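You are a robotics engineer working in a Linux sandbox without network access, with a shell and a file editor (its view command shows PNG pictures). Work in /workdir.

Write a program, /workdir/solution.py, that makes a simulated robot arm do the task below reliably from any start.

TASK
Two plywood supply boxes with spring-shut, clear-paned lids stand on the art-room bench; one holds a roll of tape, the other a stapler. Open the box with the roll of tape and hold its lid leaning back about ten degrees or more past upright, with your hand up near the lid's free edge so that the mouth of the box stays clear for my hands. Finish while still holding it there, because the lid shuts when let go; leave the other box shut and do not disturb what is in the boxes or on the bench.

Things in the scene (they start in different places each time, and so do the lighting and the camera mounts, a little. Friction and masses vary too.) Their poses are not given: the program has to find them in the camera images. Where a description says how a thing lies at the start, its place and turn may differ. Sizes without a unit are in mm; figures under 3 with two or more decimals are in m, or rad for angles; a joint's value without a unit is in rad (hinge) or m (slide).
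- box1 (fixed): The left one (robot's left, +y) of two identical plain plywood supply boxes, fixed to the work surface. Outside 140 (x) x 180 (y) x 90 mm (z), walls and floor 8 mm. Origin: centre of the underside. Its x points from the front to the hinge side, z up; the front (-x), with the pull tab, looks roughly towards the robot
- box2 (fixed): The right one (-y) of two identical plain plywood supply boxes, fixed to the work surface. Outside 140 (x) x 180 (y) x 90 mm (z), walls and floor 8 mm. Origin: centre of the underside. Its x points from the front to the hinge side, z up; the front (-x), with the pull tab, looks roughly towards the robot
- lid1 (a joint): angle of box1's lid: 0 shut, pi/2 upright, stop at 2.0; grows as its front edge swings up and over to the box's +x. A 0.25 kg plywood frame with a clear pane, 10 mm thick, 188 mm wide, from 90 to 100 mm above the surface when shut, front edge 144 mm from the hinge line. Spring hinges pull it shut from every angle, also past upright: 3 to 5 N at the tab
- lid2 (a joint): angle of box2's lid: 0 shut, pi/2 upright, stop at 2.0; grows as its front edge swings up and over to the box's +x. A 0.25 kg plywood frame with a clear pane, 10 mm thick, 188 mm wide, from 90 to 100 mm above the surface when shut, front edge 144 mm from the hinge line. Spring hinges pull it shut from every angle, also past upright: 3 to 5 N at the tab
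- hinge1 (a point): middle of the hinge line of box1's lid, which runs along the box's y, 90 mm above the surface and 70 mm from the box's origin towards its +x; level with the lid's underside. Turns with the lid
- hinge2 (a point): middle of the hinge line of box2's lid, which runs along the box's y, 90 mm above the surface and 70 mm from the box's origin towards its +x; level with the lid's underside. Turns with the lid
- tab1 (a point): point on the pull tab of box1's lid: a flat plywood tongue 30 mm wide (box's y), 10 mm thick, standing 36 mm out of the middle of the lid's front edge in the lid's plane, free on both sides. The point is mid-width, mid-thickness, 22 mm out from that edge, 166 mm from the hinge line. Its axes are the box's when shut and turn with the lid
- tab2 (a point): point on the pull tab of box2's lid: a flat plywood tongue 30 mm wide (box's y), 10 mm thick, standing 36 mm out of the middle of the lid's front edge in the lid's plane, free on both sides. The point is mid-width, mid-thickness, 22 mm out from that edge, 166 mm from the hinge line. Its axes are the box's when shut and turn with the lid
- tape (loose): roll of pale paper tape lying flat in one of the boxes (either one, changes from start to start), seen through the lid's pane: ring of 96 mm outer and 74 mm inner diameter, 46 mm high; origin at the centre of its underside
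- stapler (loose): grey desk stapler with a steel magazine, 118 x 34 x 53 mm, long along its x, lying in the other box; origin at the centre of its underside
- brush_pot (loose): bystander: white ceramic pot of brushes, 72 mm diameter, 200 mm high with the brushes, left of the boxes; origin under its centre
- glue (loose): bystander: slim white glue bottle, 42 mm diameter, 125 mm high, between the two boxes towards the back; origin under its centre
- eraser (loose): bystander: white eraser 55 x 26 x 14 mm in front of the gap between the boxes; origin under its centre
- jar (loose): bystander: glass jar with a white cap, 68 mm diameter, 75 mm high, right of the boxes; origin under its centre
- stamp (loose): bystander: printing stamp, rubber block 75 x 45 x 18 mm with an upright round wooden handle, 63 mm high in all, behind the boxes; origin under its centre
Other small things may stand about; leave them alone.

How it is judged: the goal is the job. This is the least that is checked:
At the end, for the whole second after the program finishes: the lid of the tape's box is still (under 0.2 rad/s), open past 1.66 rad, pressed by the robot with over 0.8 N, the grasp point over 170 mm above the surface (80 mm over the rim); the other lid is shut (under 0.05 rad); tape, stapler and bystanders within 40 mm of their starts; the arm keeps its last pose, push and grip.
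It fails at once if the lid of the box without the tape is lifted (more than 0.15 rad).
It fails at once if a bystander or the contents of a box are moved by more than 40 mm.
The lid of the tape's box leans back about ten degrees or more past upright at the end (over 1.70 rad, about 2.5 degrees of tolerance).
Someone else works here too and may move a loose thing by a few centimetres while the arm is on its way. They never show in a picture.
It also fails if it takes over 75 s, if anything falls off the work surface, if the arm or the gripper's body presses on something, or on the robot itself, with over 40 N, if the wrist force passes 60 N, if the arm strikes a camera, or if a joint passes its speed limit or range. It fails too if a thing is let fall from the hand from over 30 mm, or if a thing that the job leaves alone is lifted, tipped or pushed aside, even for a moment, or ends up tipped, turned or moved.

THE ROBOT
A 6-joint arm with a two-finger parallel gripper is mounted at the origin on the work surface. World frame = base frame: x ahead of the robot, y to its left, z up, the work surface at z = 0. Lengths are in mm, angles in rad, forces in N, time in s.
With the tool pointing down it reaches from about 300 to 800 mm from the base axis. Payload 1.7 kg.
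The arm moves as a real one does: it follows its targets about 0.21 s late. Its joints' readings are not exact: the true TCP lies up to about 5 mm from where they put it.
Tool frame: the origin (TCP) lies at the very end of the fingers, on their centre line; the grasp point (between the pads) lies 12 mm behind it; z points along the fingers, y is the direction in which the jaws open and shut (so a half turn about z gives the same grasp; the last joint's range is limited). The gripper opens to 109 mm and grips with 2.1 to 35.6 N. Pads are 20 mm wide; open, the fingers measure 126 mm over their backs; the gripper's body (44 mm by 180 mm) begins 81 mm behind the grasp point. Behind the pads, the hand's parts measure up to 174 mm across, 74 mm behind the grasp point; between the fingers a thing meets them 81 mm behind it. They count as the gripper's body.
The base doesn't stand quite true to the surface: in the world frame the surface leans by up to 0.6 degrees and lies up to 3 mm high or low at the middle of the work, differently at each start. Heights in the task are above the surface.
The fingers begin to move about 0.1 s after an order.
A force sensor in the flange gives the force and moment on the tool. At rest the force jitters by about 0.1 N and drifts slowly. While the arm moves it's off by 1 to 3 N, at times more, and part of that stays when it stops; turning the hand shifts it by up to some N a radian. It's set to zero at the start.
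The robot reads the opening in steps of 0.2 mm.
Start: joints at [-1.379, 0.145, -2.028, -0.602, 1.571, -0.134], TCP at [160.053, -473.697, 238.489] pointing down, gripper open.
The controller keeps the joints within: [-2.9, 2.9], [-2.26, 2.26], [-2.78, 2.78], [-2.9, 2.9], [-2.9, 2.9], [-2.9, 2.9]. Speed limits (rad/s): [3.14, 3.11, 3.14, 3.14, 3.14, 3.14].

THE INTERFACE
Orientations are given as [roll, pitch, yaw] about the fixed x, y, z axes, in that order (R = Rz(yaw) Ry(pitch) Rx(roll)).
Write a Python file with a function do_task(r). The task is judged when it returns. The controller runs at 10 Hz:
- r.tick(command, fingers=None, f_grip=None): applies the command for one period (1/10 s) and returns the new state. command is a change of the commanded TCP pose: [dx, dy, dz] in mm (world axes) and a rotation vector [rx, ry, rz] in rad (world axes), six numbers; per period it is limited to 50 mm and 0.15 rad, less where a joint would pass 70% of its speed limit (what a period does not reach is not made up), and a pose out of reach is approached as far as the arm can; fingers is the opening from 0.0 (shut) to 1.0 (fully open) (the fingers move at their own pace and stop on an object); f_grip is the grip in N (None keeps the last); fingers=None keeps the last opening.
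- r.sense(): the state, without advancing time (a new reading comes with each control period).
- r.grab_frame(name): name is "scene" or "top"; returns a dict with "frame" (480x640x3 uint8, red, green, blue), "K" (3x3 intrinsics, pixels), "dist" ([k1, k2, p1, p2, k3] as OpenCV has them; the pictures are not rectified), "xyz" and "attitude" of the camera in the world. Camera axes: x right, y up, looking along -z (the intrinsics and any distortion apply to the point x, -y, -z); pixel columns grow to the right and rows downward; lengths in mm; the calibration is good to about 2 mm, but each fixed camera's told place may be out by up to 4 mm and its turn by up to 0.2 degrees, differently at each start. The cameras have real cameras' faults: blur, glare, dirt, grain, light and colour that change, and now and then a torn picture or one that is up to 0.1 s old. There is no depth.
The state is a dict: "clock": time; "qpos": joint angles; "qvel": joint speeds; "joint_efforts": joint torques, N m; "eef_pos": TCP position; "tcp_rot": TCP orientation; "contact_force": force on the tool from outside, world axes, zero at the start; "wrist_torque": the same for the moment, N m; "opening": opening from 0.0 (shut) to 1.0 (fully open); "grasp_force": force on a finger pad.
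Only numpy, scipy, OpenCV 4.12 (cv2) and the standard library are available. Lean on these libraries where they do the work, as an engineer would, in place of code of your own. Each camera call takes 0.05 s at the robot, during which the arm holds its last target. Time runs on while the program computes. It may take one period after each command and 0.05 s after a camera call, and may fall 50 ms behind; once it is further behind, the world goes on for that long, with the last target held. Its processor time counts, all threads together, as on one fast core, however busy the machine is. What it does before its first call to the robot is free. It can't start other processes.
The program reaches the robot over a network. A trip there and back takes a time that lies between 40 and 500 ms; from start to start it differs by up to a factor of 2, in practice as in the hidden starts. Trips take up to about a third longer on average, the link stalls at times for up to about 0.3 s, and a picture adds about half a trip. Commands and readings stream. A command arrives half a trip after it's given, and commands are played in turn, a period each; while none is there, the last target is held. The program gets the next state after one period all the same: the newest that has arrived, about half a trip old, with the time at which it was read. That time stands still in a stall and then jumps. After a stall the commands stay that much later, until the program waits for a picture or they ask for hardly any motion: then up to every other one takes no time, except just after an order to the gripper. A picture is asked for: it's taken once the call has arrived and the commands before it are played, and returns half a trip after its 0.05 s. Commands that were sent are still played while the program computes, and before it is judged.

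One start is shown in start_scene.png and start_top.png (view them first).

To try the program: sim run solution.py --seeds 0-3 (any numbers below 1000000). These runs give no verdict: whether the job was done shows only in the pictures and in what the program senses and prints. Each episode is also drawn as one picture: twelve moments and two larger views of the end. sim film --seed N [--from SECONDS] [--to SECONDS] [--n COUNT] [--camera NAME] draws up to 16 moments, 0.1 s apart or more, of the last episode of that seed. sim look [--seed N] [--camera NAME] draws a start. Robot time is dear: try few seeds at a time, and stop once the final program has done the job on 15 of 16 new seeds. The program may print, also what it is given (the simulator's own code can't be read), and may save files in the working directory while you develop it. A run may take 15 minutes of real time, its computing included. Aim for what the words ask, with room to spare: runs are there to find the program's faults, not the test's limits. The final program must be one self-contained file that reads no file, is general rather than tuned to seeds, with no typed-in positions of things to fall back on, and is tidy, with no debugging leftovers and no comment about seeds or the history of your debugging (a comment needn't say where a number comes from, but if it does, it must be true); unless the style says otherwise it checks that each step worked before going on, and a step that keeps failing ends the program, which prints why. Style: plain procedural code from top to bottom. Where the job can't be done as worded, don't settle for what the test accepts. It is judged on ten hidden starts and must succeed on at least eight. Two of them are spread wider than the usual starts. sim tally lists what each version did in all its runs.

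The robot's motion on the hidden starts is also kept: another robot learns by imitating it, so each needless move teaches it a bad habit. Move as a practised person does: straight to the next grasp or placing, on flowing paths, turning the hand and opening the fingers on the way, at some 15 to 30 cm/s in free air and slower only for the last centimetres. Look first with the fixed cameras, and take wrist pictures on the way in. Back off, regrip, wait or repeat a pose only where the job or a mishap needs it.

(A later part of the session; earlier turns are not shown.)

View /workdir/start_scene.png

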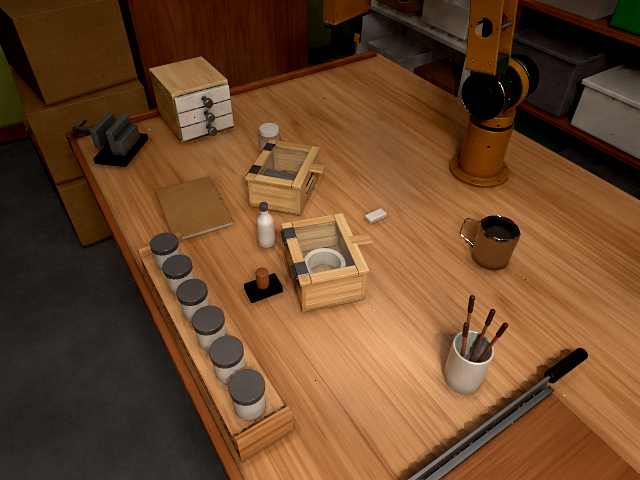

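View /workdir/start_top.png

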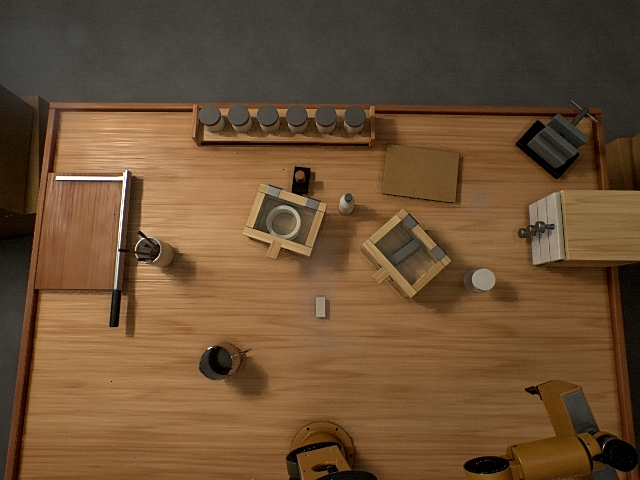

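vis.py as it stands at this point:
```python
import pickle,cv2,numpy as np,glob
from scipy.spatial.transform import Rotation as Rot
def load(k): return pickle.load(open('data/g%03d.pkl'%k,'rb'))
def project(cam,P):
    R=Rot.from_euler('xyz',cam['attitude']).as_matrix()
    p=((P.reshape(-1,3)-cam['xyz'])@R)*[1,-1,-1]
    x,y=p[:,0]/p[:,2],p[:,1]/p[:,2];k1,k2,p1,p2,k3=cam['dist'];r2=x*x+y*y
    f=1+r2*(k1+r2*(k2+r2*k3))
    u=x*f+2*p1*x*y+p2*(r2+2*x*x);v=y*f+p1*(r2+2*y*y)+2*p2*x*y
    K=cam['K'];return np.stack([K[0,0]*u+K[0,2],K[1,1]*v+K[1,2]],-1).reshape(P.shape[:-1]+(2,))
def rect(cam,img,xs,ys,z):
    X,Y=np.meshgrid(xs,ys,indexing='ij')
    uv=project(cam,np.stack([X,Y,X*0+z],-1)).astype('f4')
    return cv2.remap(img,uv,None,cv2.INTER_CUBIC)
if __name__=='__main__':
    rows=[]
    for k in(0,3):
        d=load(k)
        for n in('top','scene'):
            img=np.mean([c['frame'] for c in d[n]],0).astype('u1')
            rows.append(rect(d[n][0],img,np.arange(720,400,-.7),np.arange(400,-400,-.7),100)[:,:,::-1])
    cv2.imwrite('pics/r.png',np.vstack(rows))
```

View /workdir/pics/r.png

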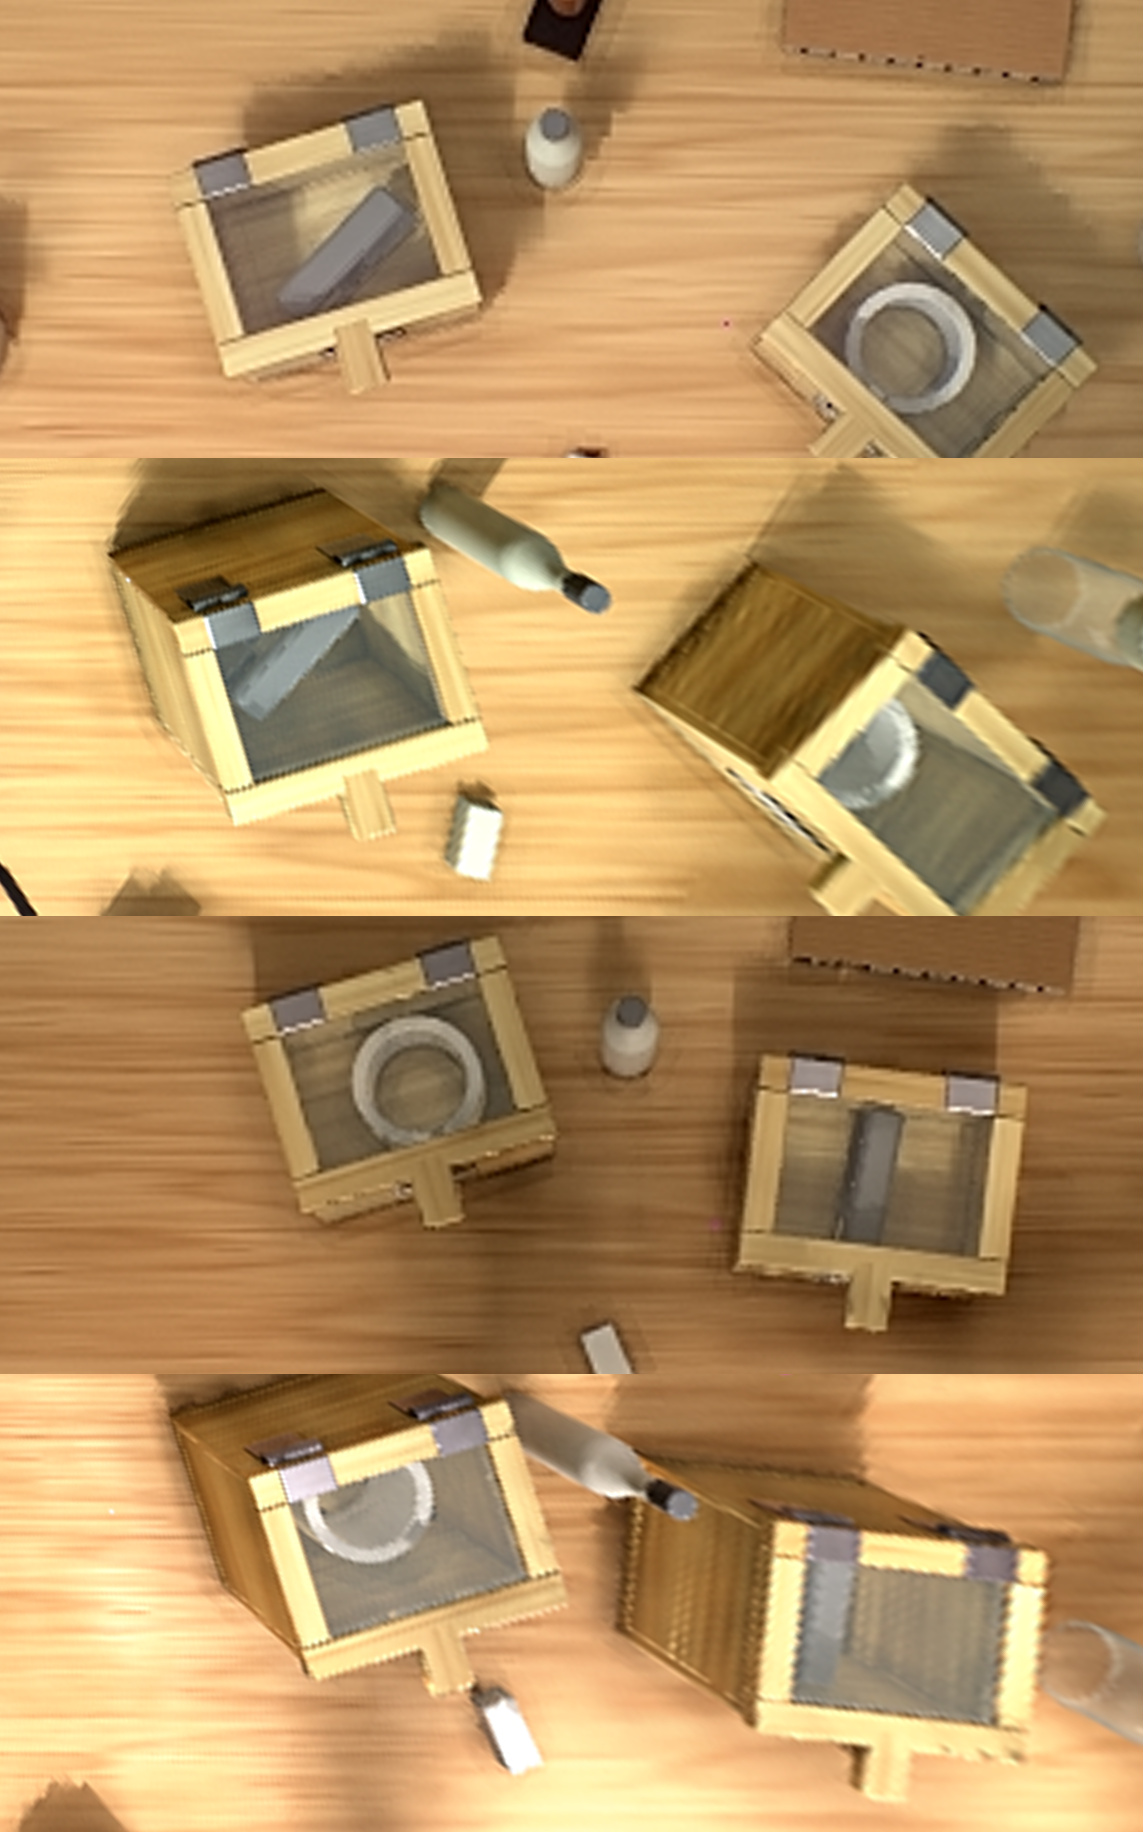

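```bash
cd /workdir; cat > per.py <<'E'
import cv2
import numpy as np
from scipy.ndimage import map_coordinates
from scipy.optimize import minimize
from scipy.spatial.transform import Rotation
from vis import project

LID_TOP=100.
CELL=2.5
GRID_X=np.arange(250.,850.,CELL); GRID_Y=np.arange(-620.,620.,CELL)

def rectify(cam, z):
    x, y = np.meshgrid(GRID_X, GRID_Y, indexing="ij")
    uv = project(cam, np.stack([x, y, np.full_like(x, z)], -1)).astype(np.float32)
    return cv2.remap(cam["frame"].astype(np.float32), uv, None, cv2.INTER_LINEAR, borderMode=cv2.BORDER_REPLICATE)

def lid_edges():
    # (x0,y0,x1,y1,nx,ny) normal points to wood
    inner=[(-52,-70,-52,70,-1,0),(-50,72,46,72,0,1),(-50,-72,46,-72,0,-1),(48,-36,48,36,1,0)]
    for s in (1,-1):
        inner+=[(50,s*38,68,s*38,0,-s),(50,s*72,68,s*72,0,s)]
    outer=[(-72,94,68,94,0,1),(-72,-94,68,-94,0,1),(70,-92,70,92,1,0),(-74,17,-74,92,1,0),(-74,-17,-74,-92,1,0),
           (-108,15,-76,15,0,1),(-108,-15,-76,-15,0,1),(-110,-13,-110,13,1,0)]
    res=[]
    for segs in (inner,outer):
        res.append(np.vstack([np.linspace((x0,y0,nx,ny),(x1,y1,nx,ny),int(np.hypot(x1-x0,y1-y0)/4)+1) for x0,y0,x1,y1,nx,ny in segs]))
    return res
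INNER,OUTER=lid_edges()

def wood_gradient(cam):
    img=np.log(cv2.GaussianBlur(rectify(cam,LID_TOP),(0,0),0.9)+12)
    wood=img@np.float32([.8,.8,-1.1])
    g=np.stack([cv2.Sobel(wood,-1,0,1),cv2.Sobel(wood,-1,1,0)],-1)/8
    return g/np.sqrt((g**2).sum(-1,keepdims=True)+0.04**2)

def rot2(a): return np.array([[np.cos(a),-np.sin(a)],[np.sin(a),np.cos(a)]])

def score(g,pose):
    tot=0
    R=rot2(pose[2])
    for e,signed in((INNER,1),(OUTER,0)):
        ij=((e[:,:2]@R.T+pose[:2]-[GRID_X[0],GRID_Y[0]])/CELL).T
        n=e[:,2:]@R.T
        v=sum(map_coordinates(g[...,k],ij,order=1)*n[:,k] for k in(0,1))
        tot+=v.sum() if signed else .5*(v*v).sum()
    return tot/len(INNER)

def refine(g,pose):
    sc=np.array([1,1,.01])
    r=minimize(lambda d:-score(g,pose+d*sc),np.zeros(3),method='Nelder-Mead',options=dict(initial_simplex=np.vstack([np.zeros(3),3*np.eye(3)]),xatol=.1,fatol=1e-3))
    return pose+r.x*sc,-r.fun

def search(g):
    small=cv2.resize(g,None,fx=.5,fy=.5,interpolation=cv2.INTER_AREA).astype('f4')
    yaws=np.radians(np.arange(-80,81,4));maps=[]
    for a in yaws:
        R=rot2(a);k=np.zeros((49,49,2),'f4')
        ij=np.rint(INNER[:,:2]@R.T/(2*CELL)).astype(int)+24
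        np.add.at(k,(ij[:,0],ij[:,1]),INNER[:,2:]@R.T)
        maps.append(sum(cv2.filter2D(small[...,c],-1,k[...,c],borderType=cv2.BORDER_CONSTANT) for c in(0,1)))
    maps=np.array(maps)/len(INNER);best=maps.max(0);out=[]
    for _ in range(4):
        i,j=np.unravel_index(best.argmax(),best.shape)
        out.append(refine(g,np.array([GRID_X[2*i]+CELL/2,GRID_Y[2*j]+CELL/2,yaws[maps[:,i,j].argmax()]])))
        cv2.circle(best,(int(j),int(i)),26,-1,-1)
    return sorted(out,key=lambda t:-t[1])
if __name__=='__main__':
    from vis import load
    import time,glob,pickle
    acc={'top':[],'scene':[]};res={}
    for k in range(len(glob.glob('data/g*'))):
        d=load(k);t=time.process_time()
        g=wood_gradient(d['top'][0]);o=search(g);gs=wood_gradient(d['scene'][0])
        line='%d '%k+' '.join('%.2f'%s for p,s in o);res[k]=[]
        for p,s in sorted(o[:2],key=lambda t:-t[0][1]):
            c=[p+[dx,dy,0] for dx in range(-16,17,4) for dy in range(-16,17,4)]
            q,s2=refine(gs,max(c,key=lambda c:score(gs,c)))
            line+=' | %4.0f %4.0f %5.1f rel %5.1f sc %.2f d %5.1f %5.1f %4.1f'%(p[0],p[1],np.degrees(p[2]),np.degrees(p[2]-np.arctan2(p[1],p[0])),s2,*(q-p)[:2],np.degrees(q[2]-p[2]))
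            res[k].append(p)
            for n,pp in(('top',p),('scene',q)):
                X,Y=np.meshgrid(np.arange(120,-140,-.5),np.arange(130,-130,-.5),indexing='ij')
                W=np.stack([X,Y],-1)@rot2(pp[2]).T+pp[:2]
                uv=project(d[n][0],np.dstack([W,X*0+100])).astype('f4')
                acc[n].append(cv2.remap(d[n][0]['frame'],uv,None,cv2.INTER_CUBIC))
        print(line)
    pickle.dump(res,open('poses.pkl','wb'))
    ims=[]
    for n in acc:
        m=cv2.resize(np.mean(acc[n],0).astype('u1')[:,:,::-1],None,fx=1.5,fy=1.5)
        for x,y,_,_ in np.vstack([INNER,OUTER]): cv2.circle(m,(int((130-y)*3),int((120-x)*3)),1,(0,0,255),-1)
        ims.append(m)
    cv2.imwrite('pics/avg.png',np.hstack(ims))
E
time python3 per.py
```

View /workdir/pics/avg.png

```text
0 0.99 0.94 0.46 0.44 |  555  176  16.5 rel  -1.1 sc 1.13 d   7.8  -7.6  0.1 |  476 -252 -43.5 rel -15.6 sc 1.13 d   9.2  -4.5 -0.4
1 0.99 0.98 0.43 0.36 |  580  137 -13.8 rel -27.0 sc 0.61 d   6.4 -10.0  2.6 |  532 -195 -16.2 rel   3.9 sc 0.80 d  -9.4  -3.2 -0.3
2 1.04 1.04 0.56 0.50 |  571  142  -3.7 rel -17.6 sc 0.88 d  -3.8   8.6  0.1 |  566 -221 -38.5 rel -17.1 sc 0.96 d  -2.7  16.6 -0.5
3 1.01 0.94 0.49 0.35 |  614  122  16.8 rel   5.5 sc 1.16 d  -6.6  -5.6 -0.0 |  543 -217  -5.5 rel  16.3 sc 1.02 d  -7.1 -13.0 -1.9
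4 1.05 1.00 0.40 0.38 |  561  175  -0.2 rel -17.5 sc 1.02 d   5.6   7.2 -0.3 |  596  -77  -6.5 rel   0.9 sc 1.03 d   0.8   6.8  0.1
5 1.11 1.03 0.45 0.44 |  445  351  21.8 rel -16.5 sc 1.14 d   0.1  -4.8 -0.2 |  532 -111 -21.8 rel -10.0 sc 1.06 d   3.5  -3.5  0.3
6 1.00 0.95 0.57 0.42 |  519   69   7.2 rel  -0.4 sc 1.19 d   5.0  -0.3  0.2 |  512 -310 -28.1 rel   3.0 sc 1.09 d   5.2  -0.5 -0.9
7 1.02 1.02 0.44 0.37 |  491  177  41.1 rel  21.2 sc 1.14 d -10.3  -0.4 -0.6 |  572 -250  -6.3 rel  17.3 sc 1.08 d  -5.1   3.5 -0.6
8 1.00 0.98 0.46 0.41 |  520  325  27.4 rel  -4.6 sc 1.01 d   6.4   5.4 -0.3 |  525 -169 -21.9 rel  -4.1 sc 0.79 d   9.2   6.9 -2.0
9 0.84 0.62 0.47 0.46 |  456  295  51.8 rel  18.9 sc 0.61 d  12.7 -24.7  8.5 |  633  -42  13.3 rel  17.1 sc 0.95 d  -2.2   6.3  0.1
10 1.03 0.98 0.46 0.43 |  562  142   4.4 rel  -9.7 sc 1.21 d  -2.6   4.9 -0.3 |  435 -263 -11.1 rel  20.1 sc 1.14 d  -0.1   4.0  0.1
11 0.92 0.47 0.45 0.39 |  594  252 -10.2 rel -33.1 sc 1.36 d   7.3   2.5 -0.1 |  476 -125  43.6 rel  58.4 sc 0.58 d  18.1  -6.6 -3.5
12 1.03 1.01 0.47 0.42 |  554  112  -8.6 rel -20.0 sc 0.93 d   1.7  -1.0 -0.4 |  496 -299 -38.3 rel  -7.3 sc 0.48 d   7.4  14.4 -0.9
13 1.04 0.94 0.55 0.42 |  522  253  34.9 rel   9.0 sc 0.84 d  -3.0   1.4  0.7 |  579 -130  11.6 rel  24.3 sc 0.92 d  -7.5   0.1  0.1
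14 0.97 0.94 0.45 0.45 |  543  230 -11.4 rel -34.4 sc 1.08 d   1.8   1.0 -0.8 |  515 -181 -28.4 rel  -9.1 sc 1.16 d   4.5   8.8 -1.6
15 1.02 1.02 0.38 0.37 |  462  244  31.3 rel   3.5 sc 1.13 d   8.6   1.2  1.0 |  495 -164  -6.9 rel  11.4 sc 0.96 d   4.0   5.6 -1.0
16 1.01 0.96 0.54 0.43 |  476  339  33.5 rel  -2.0 sc 1.08 d   9.8   4.0  0.1 |  561  -46 -16.8 rel -12.2 sc 1.07 d   5.3   8.1 -0.3
17 1.01 0.99 0.46 0.39 |  529  138  34.3 rel  19.7 sc 0.90 d   9.9  -4.0  1.2 |  508 -311 -24.0 rel   7.4 sc 1.00 d  10.0   1.0  1.2
18 0.87 0.53 0.47 0.42 |  540  361 -59.3 rel -93.1 sc 0.42 d  13.9 -17.2 -1.0 |  599 -105 -20.2 rel -10.2 sc 1.11 d   2.2   3.3 -2.1
19 0.96 0.95 0.49 0.40 |  521  147  -8.7 rel -24.5 sc 0.68 d  -2.5   3.1 -1.5 |  517 -182 -29.1 rel  -9.7 sc 0.63 d  -3.6   1.1 -1.6
20 1.13 1.06 0.45 0.38 |  570  104  -7.2 rel -17.6 sc 1.17 d   1.4   0.3 -0.1 |  517 -258 -41.0 rel -14.5 sc 1.14 d  -1.1   1.4 -2.5
21 1.04 1.02 0.43 0.42 |  615  158   7.7 rel  -6.7 sc 1.32 d  -8.4  -4.3 -0.6 |  457 -325 -43.3 rel  -7.8 sc 1.12 d  -5.8  -2.5 -0.9
22 1.02 0.94 0.52 0.38 |  566  226  48.2 rel  26.4 sc 0.82 d  -4.9   3.0  1.0 |  547 -158 -13.9 rel   2.2 sc 0.98 d  -3.4  14.4 -0.5
23 1.08 0.97 0.53 0.37 |  507  203  19.2 rel  -2.6 sc 1.17 d  -1.8   2.0  0.2 |  530 -137 -18.1 rel  -3.6 sc 1.13 d   1.5   1.1 -1.2

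real	0m9.650s
user	0m26.176s
sys	0m0.988s
```

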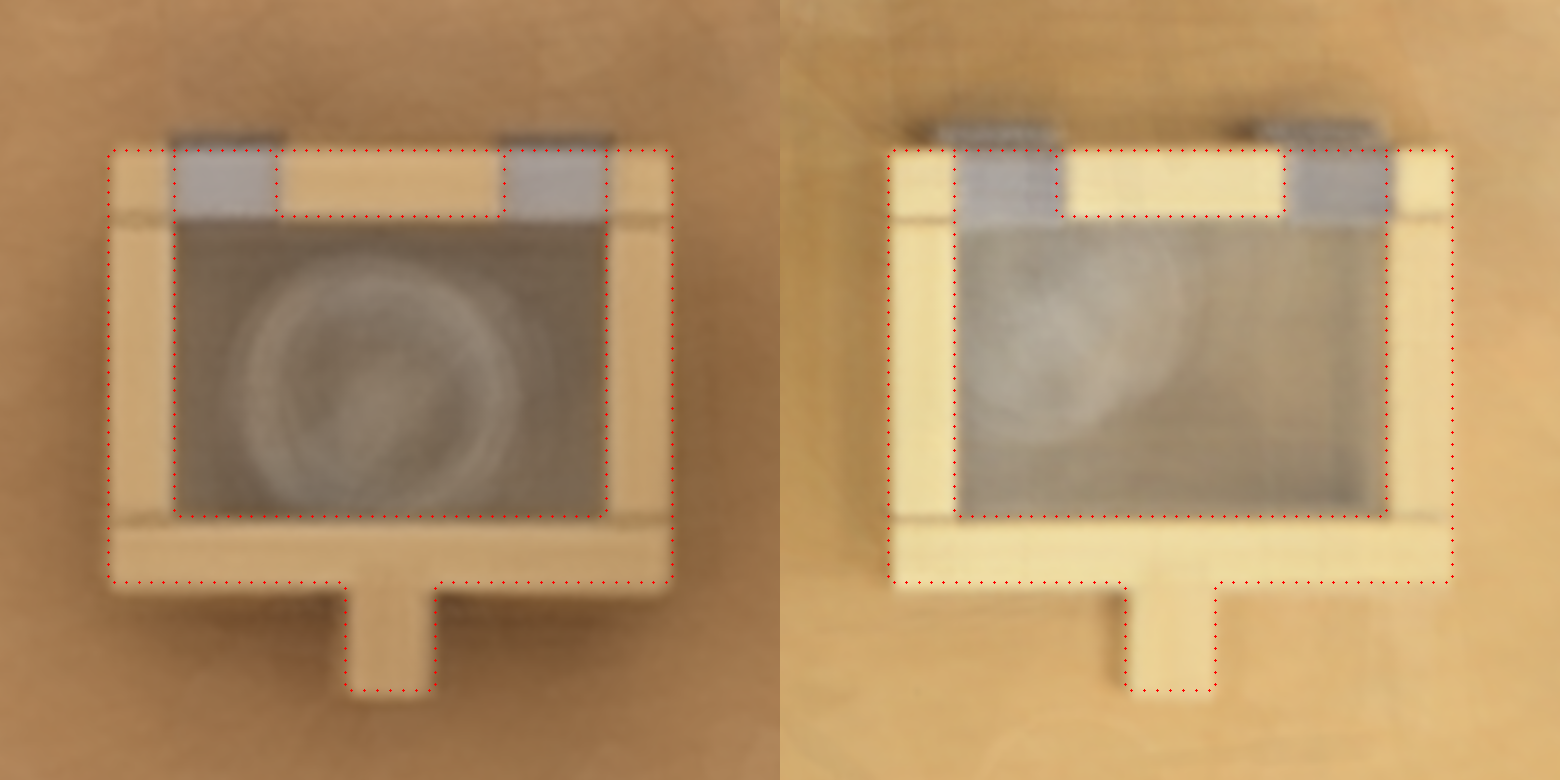

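```bash
cd /workdir; cat > t.py <<'E'
from vis import *
rows=[]
for k in (9,11,18,12):
    d=load(k);row=[]
    for n,i in(('top',0),('top',2),('scene',0)):
        row.append(rect(d[n][i],d[n][i]['frame'],np.arange(760,330,-1.3),np.arange(500,-420,-1.3),100)[:,:,::-1])
    rows.append(np.hstack(row))
cv2.imwrite('pics/r.png',np.vstack(rows))
E
python3 t.py
```

View /workdir/pics/r.png

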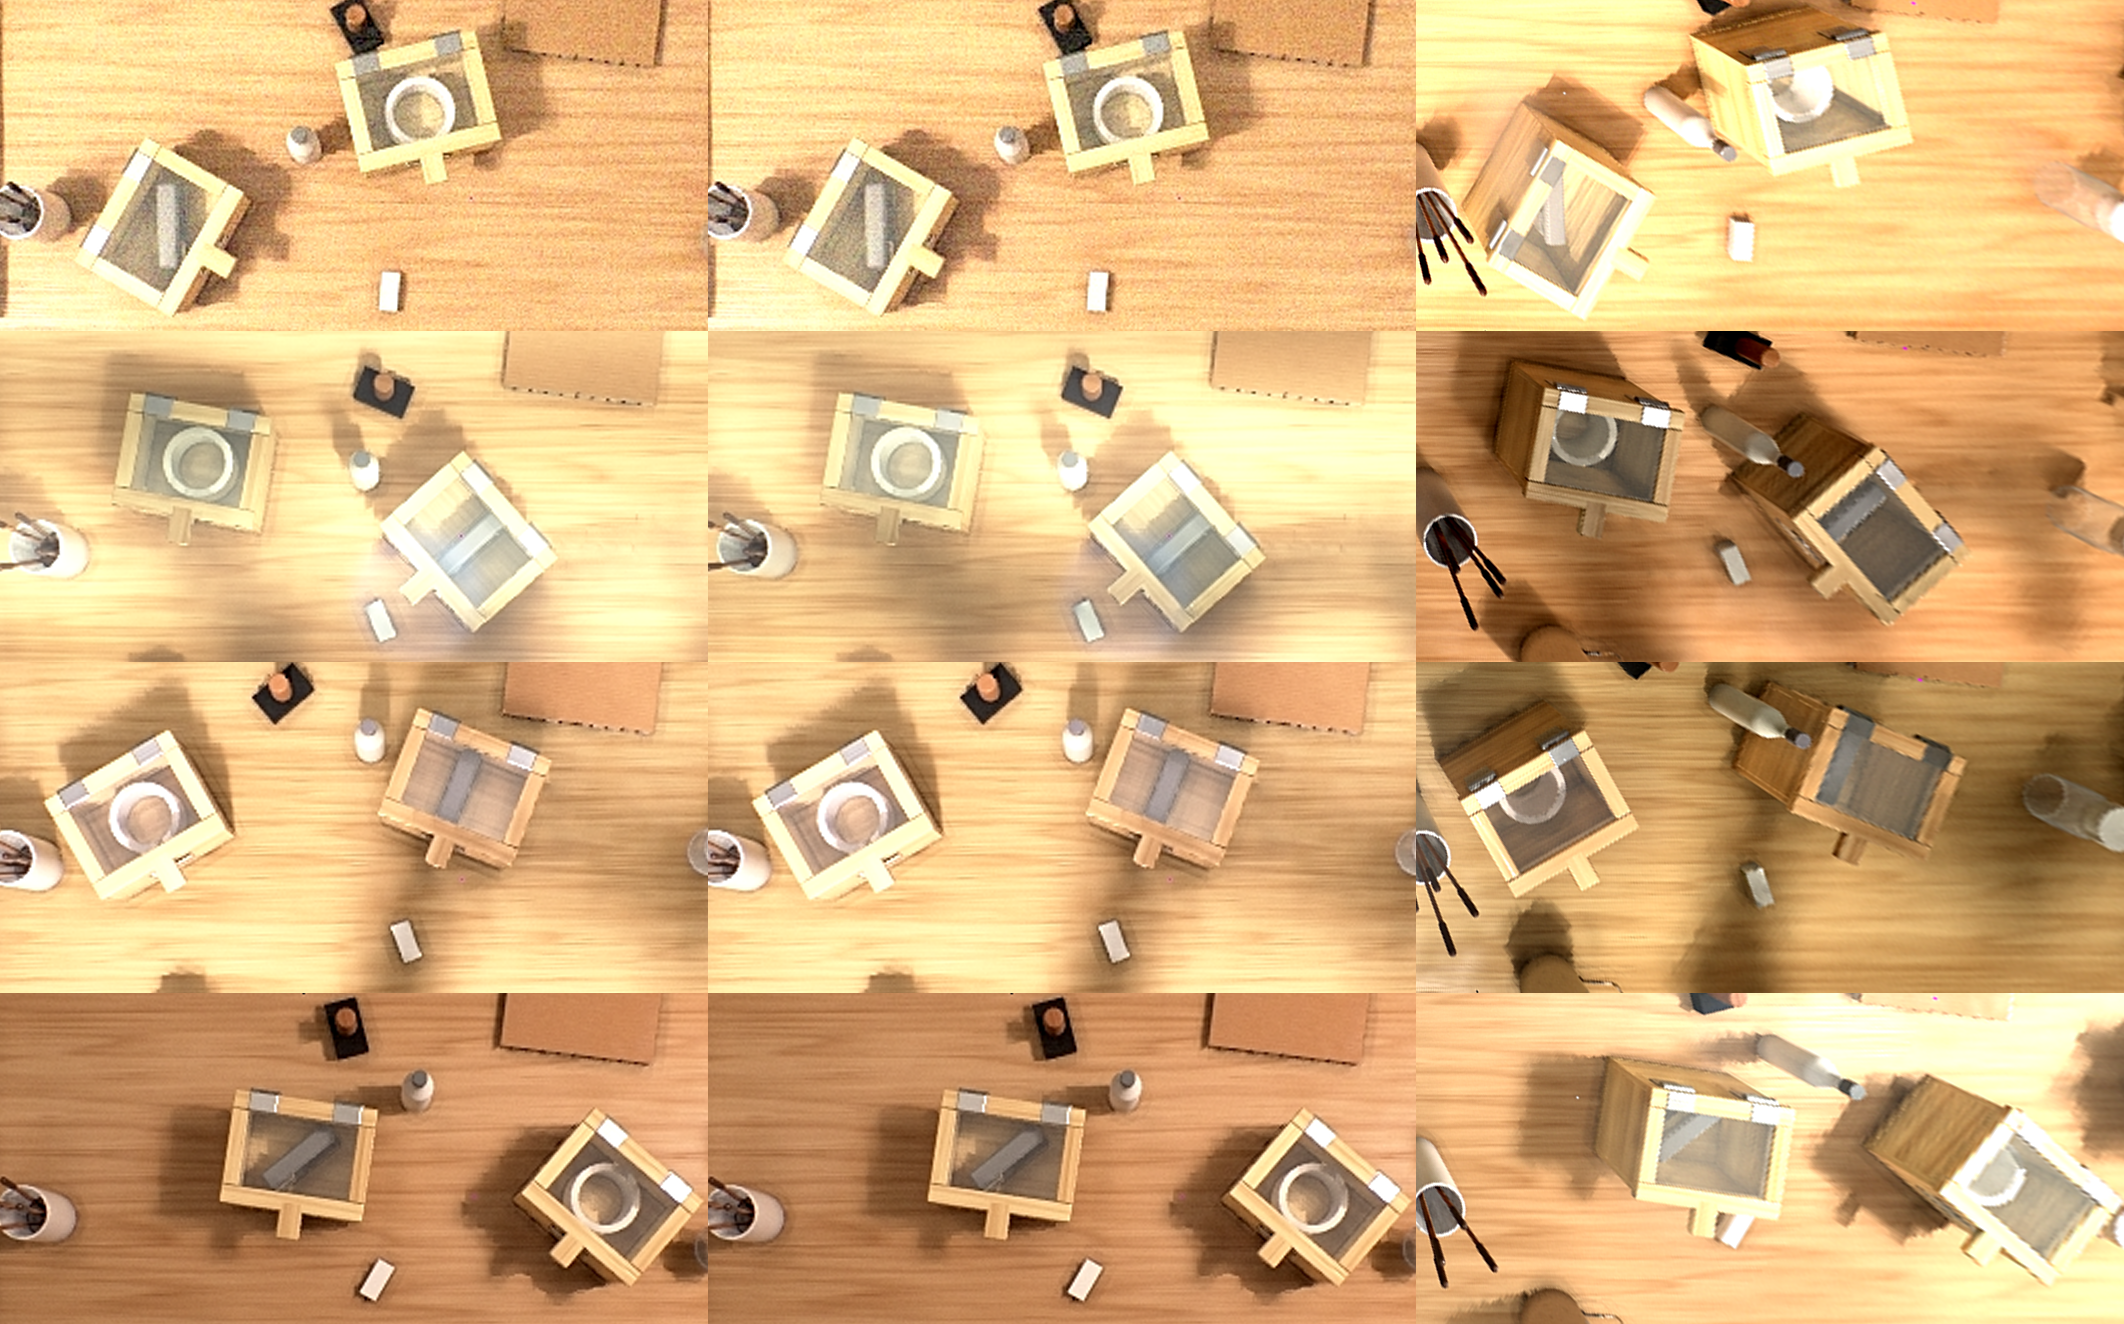

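```bash
cd /workdir; cat > per.py <<'E'
import cv2
import numpy as np
from scipy.ndimage import map_coordinates
from scipy.optimize import minimize
from vis import project

LID_TOP=100.
CELL=2.5
GRID_X=np.arange(250.,850.,CELL); GRID_Y=np.arange(-620.,620.,CELL)

def sample(cam, x, y, z):
    uv = project(cam, np.stack([x, y, np.full_like(x, z)], -1)).astype(np.float32)
    return np.log(cv2.remap(cam["frame"].astype(np.float32), uv, None, cv2.INTER_LINEAR, borderMode=cv2.BORDER_REPLICATE)+12)

def lid_edges():
    inner=[(-52,-70,-52,70,-1,0),(-50,72,46,72,0,1),(-50,-72,46,-72,0,-1),(48,-36,48,36,1,0)]
    for s in (1,-1):
        inner+=[(50,s*38,68,s*38,0,-s),(50,s*72,68,s*72,0,s)]
    outer=[(-72,94,68,94,0,-1),(-72,-94,68,-94,0,1),(70,-92,70,92,-1,0),(-74,17,-74,92,1,0),(-74,-17,-74,-92,1,0),
           (-108,15,-76,15,0,-1),(-108,-15,-76,-15,0,1),(-110,-13,-110,13,1,0)]
    res=[]
    for segs in (inner,outer):
        res.append(np.vstack([np.linspace((x0,y0,nx,ny),(x1,y1,nx,ny),int(np.hypot(x1-x0,y1-y0)/4)+1) for x0,y0,x1,y1,nx,ny in segs]))
    return res
INNER,OUTER=lid_edges()
import os
W=float(os.environ.get('W',.4))
EDGES=np.vstack([INNER,OUTER*[1,1,W,W]])
def unit_grad(im,floor):
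    g=np.stack([cv2.Sobel(im,-1,0,1),cv2.Sobel(im,-1,1,0)],-1)/8
    return g/np.sqrt((g**2).sum(-1,keepdims=True)+floor**2)
def wood_gradient(cam):
    img=cv2.GaussianBlur(sample(cam,*np.meshgrid(GRID_X, GRID_Y, indexing="ij"),LID_TOP),(0,0),0.8)
    return (unit_grad(img@np.float32([.8,.8,-1.1]),.04)+unit_grad(img@np.float32([.4,.4,.2]),.04))/2

def rot2(a): return np.array([[np.cos(a),-np.sin(a)],[np.sin(a),np.cos(a)]])

def score(g,pose):
    R=rot2(pose[2]);e=EDGES
    ij=((e[:,:2]@R.T+pose[:2]-[GRID_X[0],GRID_Y[0]])/CELL).T
    n=e[:,2:]@R.T
    return sum(map_coordinates(g[...,k],ij,order=1)@n[:,k] for k in(0,1))/len(INNER)

def refine(g,pose):
    sc=np.array([1,1,.01])
    r=minimize(lambda d:-score(g,pose+d*sc),np.zeros(3),method='Nelder-Mead',options=dict(initial_simplex=np.vstack([np.zeros(3),3*np.eye(3)]),xatol=.1,fatol=1e-3))
    return pose+r.x*sc,-r.fun
YAWS=np.radians(np.arange(-88,89,4))
def maps_(g):
    small=cv2.resize(g,None,fx=.5,fy=.5,interpolation=cv2.INTER_AREA).astype('f4');maps=[]
    for a in YAWS:
        R=rot2(a);k=np.zeros((51,51,2),'f4')
        ij=np.rint(EDGES[:,:2]@R.T/(2*CELL)).astype(int)+25
        np.add.at(k,(ij[:,0],ij[:,1]),EDGES[:,2:]@R.T)
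        maps.append(sum(cv2.filter2D(small[...,c],-1,k[...,c],borderType=cv2.BORDER_CONSTANT) for c in(0,1)))
    return np.array(maps)/len(INNER)
from scipy.ndimage import maximum_filter
def search(g,gs):
    mt,ms=maps_(g),maps_(gs)
    maps=mt+maximum_filter(ms,(1,7,7));best=maps.max(0);out=[]
    for _ in range(3):
        i,j=np.unravel_index(best.argmax(),best.shape);a=maps[:,i,j].argmax()
        w=ms[a,max(i-3,0):i+4,max(j-3,0):j+4];di,dj=np.unravel_index(w.argmax(),w.shape)
        p=np.array([GRID_X[2*i]+CELL/2,GRID_Y[2*j]+CELL/2,YAWS[a]])
        out.append((*refine(g,p),*refine(gs,p+[(di-3)*2*CELL,(dj-3)*2*CELL,0])))
        cv2.circle(best,(int(j),int(i)),26,-1,-1)
    return out
def ring(cam,pose):
    # rim of the roll
    X,Y=np.meshgrid(np.arange(-80,81,2.),np.arange(-100,101,2.),indexing='ij')
    P=np.stack([X,Y],-1)@rot2(pose[2]).T+pose[:2]
    im=cv2.GaussianBlur(sample(cam,P[...,0],P[...,1],54.)@np.float32([.1,.3,.6]),(0,0),.8)
    a=np.linspace(0,2*np.pi,36,endpoint=False)
    cx,cy=np.meshgrid(np.arange(-24,25,2.),np.arange(-44,45,2.),indexing='ij')
    def at(r): return map_coordinates(im,[(cx[...,None]+r*np.cos(a)+80)/2,(cy[...,None]+r*np.sin(a)+100)/2],order=1,mode='nearest')
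    v=at(42.5)-np.maximum(at(31),at(54))
    s=np.tanh(v/.06).mean(-1)
    return s.max()
if __name__=='__main__':
    from vis import load
    import time,glob,pickle
    acc={'top':[],'scene':[]};res={}
    for k in range(len(glob.glob('data/g*'))):
        d=load(k);t=time.process_time()
        g=wood_gradient(d['top'][0]);gs=wood_gradient(d['scene'][0]);o=search(g,gs)
        line='%2d t%.2f 3rd %.2f %.2f'%(k,time.process_time()-t,o[2][1],o[2][3]);res[k]=[]
        for p,s,q,s2 in sorted(o[:2],key=lambda t:-t[0][1]):
            line+=' | %4.0f %4.0f %5.1f rel %5.1f sc %.2f %.2f d %5.1f %5.1f %4.1f ring %5.2f %5.2f'%(p[0],p[1],np.degrees(p[2]),np.degrees(p[2]-np.arctan2(p[1],p[0])),s,s2,*(q-p)[:2],np.degrees(q[2]-p[2]),ring(d['top'][0],p),ring(d['scene'][0],q))
            res[k].append(p)
            for n,pp in(('top',p),('scene',q)):
                X,Y=np.meshgrid(np.arange(120,-140,-.5),np.arange(130,-130,-.5),indexing='ij')
                Wd=np.stack([X,Y],-1)@rot2(pp[2]).T+pp[:2]
                uv=project(d[n][0],np.dstack([Wd,X*0+100])).astype('f4')
                acc[n].append(cv2.remap(d[n][0]['frame'],uv,None,cv2.INTER_CUBIC))
        print(line)
    pickle.dump(res,open('poses.pkl','wb'))
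    ims=[]
    for n in acc:
        m=cv2.resize(np.mean(acc[n],0).astype('u1')[:,:,::-1],None,fx=1.5,fy=1.5)
        for x,y,_,_ in np.vstack([INNER,OUTER]): cv2.circle(m,(int((130-y)*3),int((120-x)*3)),1,(0,0,255),-1)
        ims.append(m)
    cv2.imwrite('pics/avg.png',np.hstack(ims))
E
OMP_NUM_THREADS=1 OPENBLAS_NUM_THREADS=1 python3 per.py
```

View /workdir/pics/avg.png

```text
 0 t0.58 3rd 0.32 0.40 |  554  174  16.5 rel  -0.9 sc 1.16 0.98 d   7.5  -5.8 -0.5 ring  0.08  0.14 |  476 -252 -43.3 rel -15.4 sc 1.11 1.03 d   5.1  -6.1  0.0 ring  0.72  0.01
 1 t0.59 3rd 0.46 0.22 |  579  138 -13.4 rel -26.7 sc 1.19 0.43 d -10.8  -6.3 -0.8 ring  0.01 -0.01 |  532 -194 -15.7 rel   4.3 sc 1.13 0.73 d  -9.9  -6.9 -0.8 ring  0.88  0.18
 2 t0.56 3rd 0.37 0.24 |  568  145  -5.1 rel -19.4 sc 1.02 0.64 d  -2.0   5.9  1.3 ring  0.14  0.11 |  563 -221 -38.4 rel -17.0 sc 1.05 0.97 d   0.3  16.5 -0.6 ring  0.61  0.29
 3 t0.55 3rd 0.32 0.23 |  610  121  16.3 rel   5.0 sc 1.02 1.08 d  -5.6  -7.5  0.2 ring  0.92  0.45 |  540 -221  -6.2 rel  16.1 sc 1.03 1.12 d  -5.0 -10.7  0.2 ring  0.25  0.07
 4 t0.58 3rd 0.18 0.45 |  563  177  -2.8 rel -20.3 sc 0.88 0.77 d   5.4   5.7  1.9 ring  0.99  0.59 |  593  -79  -6.1 rel   1.5 sc 0.98 0.94 d   5.0   8.4 -0.8 ring  0.06  0.06
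 5 t0.56 3rd 0.44 0.19 |  445  350  21.6 rel -16.6 sc 1.12 0.92 d  -2.6  -3.3  1.0 ring  0.11  0.08 |  532 -111 -22.0 rel -10.2 sc 1.31 0.97 d   3.2  -4.5 -0.1 ring  0.73  0.38
 6 t0.62 3rd 0.42 0.25 |  519   69   7.2 rel  -0.4 sc 1.01 0.94 d   4.0  -0.8 -0.7 ring  0.08 -0.05 |  510 -313 -28.2 rel   3.3 sc 0.89 0.93 d   4.5  -0.5  0.7 ring  0.84  0.25
 7 t0.60 3rd 0.35 0.24 |  488  178  40.4 rel  20.4 sc 1.06 1.20 d  -5.4   1.1  0.9 ring  0.08  0.03 |  573 -252  -5.5 rel  18.2 sc 1.05 1.03 d  -4.4   4.1 -0.9 ring  0.95 -0.06
 8 t0.60 3rd 0.32 0.25 |  519  326  27.3 rel  -4.8 sc 1.09 0.80 d   7.3   3.8  0.3 ring -0.10  0.23 |  526 -166 -23.5 rel  -6.0 sc 1.04 0.50 d   7.5   2.1 -1.2 ring  0.74  0.23
 9 t0.61 3rd 0.31 0.25 |  469  297  60.9 rel  28.6 sc 0.55 0.44 d  -1.8   7.3  1.4 ring  0.06  0.06 |  632  -44  14.0 rel  18.0 sc 0.81 0.45 d  -1.7   6.0  0.1 ring  0.85  0.12
10 t0.60 3rd 0.29 0.43 |  558  144   3.7 rel -10.8 sc 1.07 0.90 d   0.3   2.0  0.2 ring  0.70  0.56 |  436 -265 -10.6 rel  20.7 sc 1.02 0.97 d   1.7   6.6 -1.0 ring  0.02  0.02
11 t0.58 3rd 0.36 0.25 |  593  252  -9.7 rel -32.7 sc 1.04 0.80 d   6.9   3.9  0.6 ring  0.96  0.66 |  488 -109 -48.1 rel -35.5 sc 0.57 0.97 d   4.8   2.1  0.9 ring  0.06 -0.06
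12 t0.55 3rd 0.32 0.33 |  553  114  -8.4 rel -20.1 sc 1.12 0.83 d   2.0  -2.1  0.3 ring -0.03 -0.02 |  495 -299 -40.7 rel  -9.5 sc 0.96 0.38 d   5.7   8.7  1.7 ring  0.86  0.04
13 t0.57 3rd 0.44 0.21 |  522  253  35.2 rel   9.3 sc 1.07 0.57 d  -2.6   3.4  0.2 ring  0.82  0.38 |  577 -133  11.6 rel  24.6 sc 1.09 0.70 d  -6.7   2.1 -0.1 ring  0.28  0.07
14 t0.56 3rd 0.25 0.59 |  542  231 -11.4 rel -34.4 sc 0.98 1.01 d   2.8  -1.5 -0.2 ring  1.00  0.76 |  515 -178 -30.8 rel -11.7 sc 0.94 1.17 d   4.6   7.1  0.6 ring  0.18  0.10
15 t0.55 3rd 0.33 0.26 |  462  242  32.5 rel   4.8 sc 1.15 1.04 d   8.3   1.5  0.1 ring  0.17 -0.00 |  495 -164  -7.6 rel  10.7 sc 0.93 0.65 d   5.7   4.8  0.0 ring  1.00 -0.00
16 t0.55 3rd 0.20 0.64 |  474  335  34.2 rel  -1.0 sc 1.15 1.17 d  11.1   7.1  0.6 ring  0.77  0.35 |  558  -45 -15.9 rel -11.3 sc 0.99 1.08 d   7.2   8.5 -0.9 ring  0.16 -0.06
17 t0.52 3rd 0.37 0.38 |  528  136  34.4 rel  20.0 sc 1.12 0.55 d  14.4   0.6 -0.0 ring  0.04 -0.15 |  506 -309 -23.1 rel   8.3 sc 1.20 0.74 d  11.9  -2.8 -0.5 ring  0.80  0.02
18 t0.52 3rd 0.32 0.29 |  564  329  29.2 rel  -1.1 sc 0.56 1.00 d   2.1  -1.5  0.2 ring  0.56  0.34 |  599 -105 -21.9 rel -12.0 sc 0.93 1.00 d   1.3   1.5  0.7 ring  0.08  0.15
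19 t0.52 3rd 0.34 0.39 |  520  150 -12.4 rel -28.5 sc 1.15 0.54 d  -3.1  -0.2 -0.7 ring  1.00  0.70 |  516 -178 -28.3 rel  -9.3 sc 1.03 0.39 d  -2.9  -0.9 -1.2 ring -0.02 -0.08
20 t0.52 3rd 0.38 0.34 |  570  105  -7.1 rel -17.5 sc 1.27 1.01 d   1.7   0.2 -0.1 ring  0.17  0.02 |  517 -258 -40.7 rel -14.1 sc 1.23 1.05 d  -2.3  -1.4 -0.3 ring  0.87  0.25
21 t0.53 3rd 0.35 0.34 |  614  162   7.0 rel  -7.8 sc 1.03 1.31 d  -5.7  -8.1 -0.1 ring  0.32  0.01 |  457 -322 -43.4 rel  -8.3 sc 1.08 1.15 d  -6.0  -4.6 -1.5 ring  0.98  0.27
22 t0.56 3rd 0.17 0.43 |  563  226  49.0 rel  27.1 sc 0.99 0.46 d   1.9   8.5  0.2 ring  0.71  0.59 |  545 -155 -14.4 rel   1.5 sc 1.10 0.96 d   0.2  10.6 -1.0 ring  0.16  0.03
23 t0.58 3rd 0.31 0.27 |  505  205  19.2 rel  -2.9 sc 0.99 1.07 d  -1.3  -0.7  0.0 ring -0.14 -0.08 |  533 -142 -17.7 rel  -2.8 sc 0.84 1.06 d  -1.8   1.4 -0.3 ring  0.96  0.14
```

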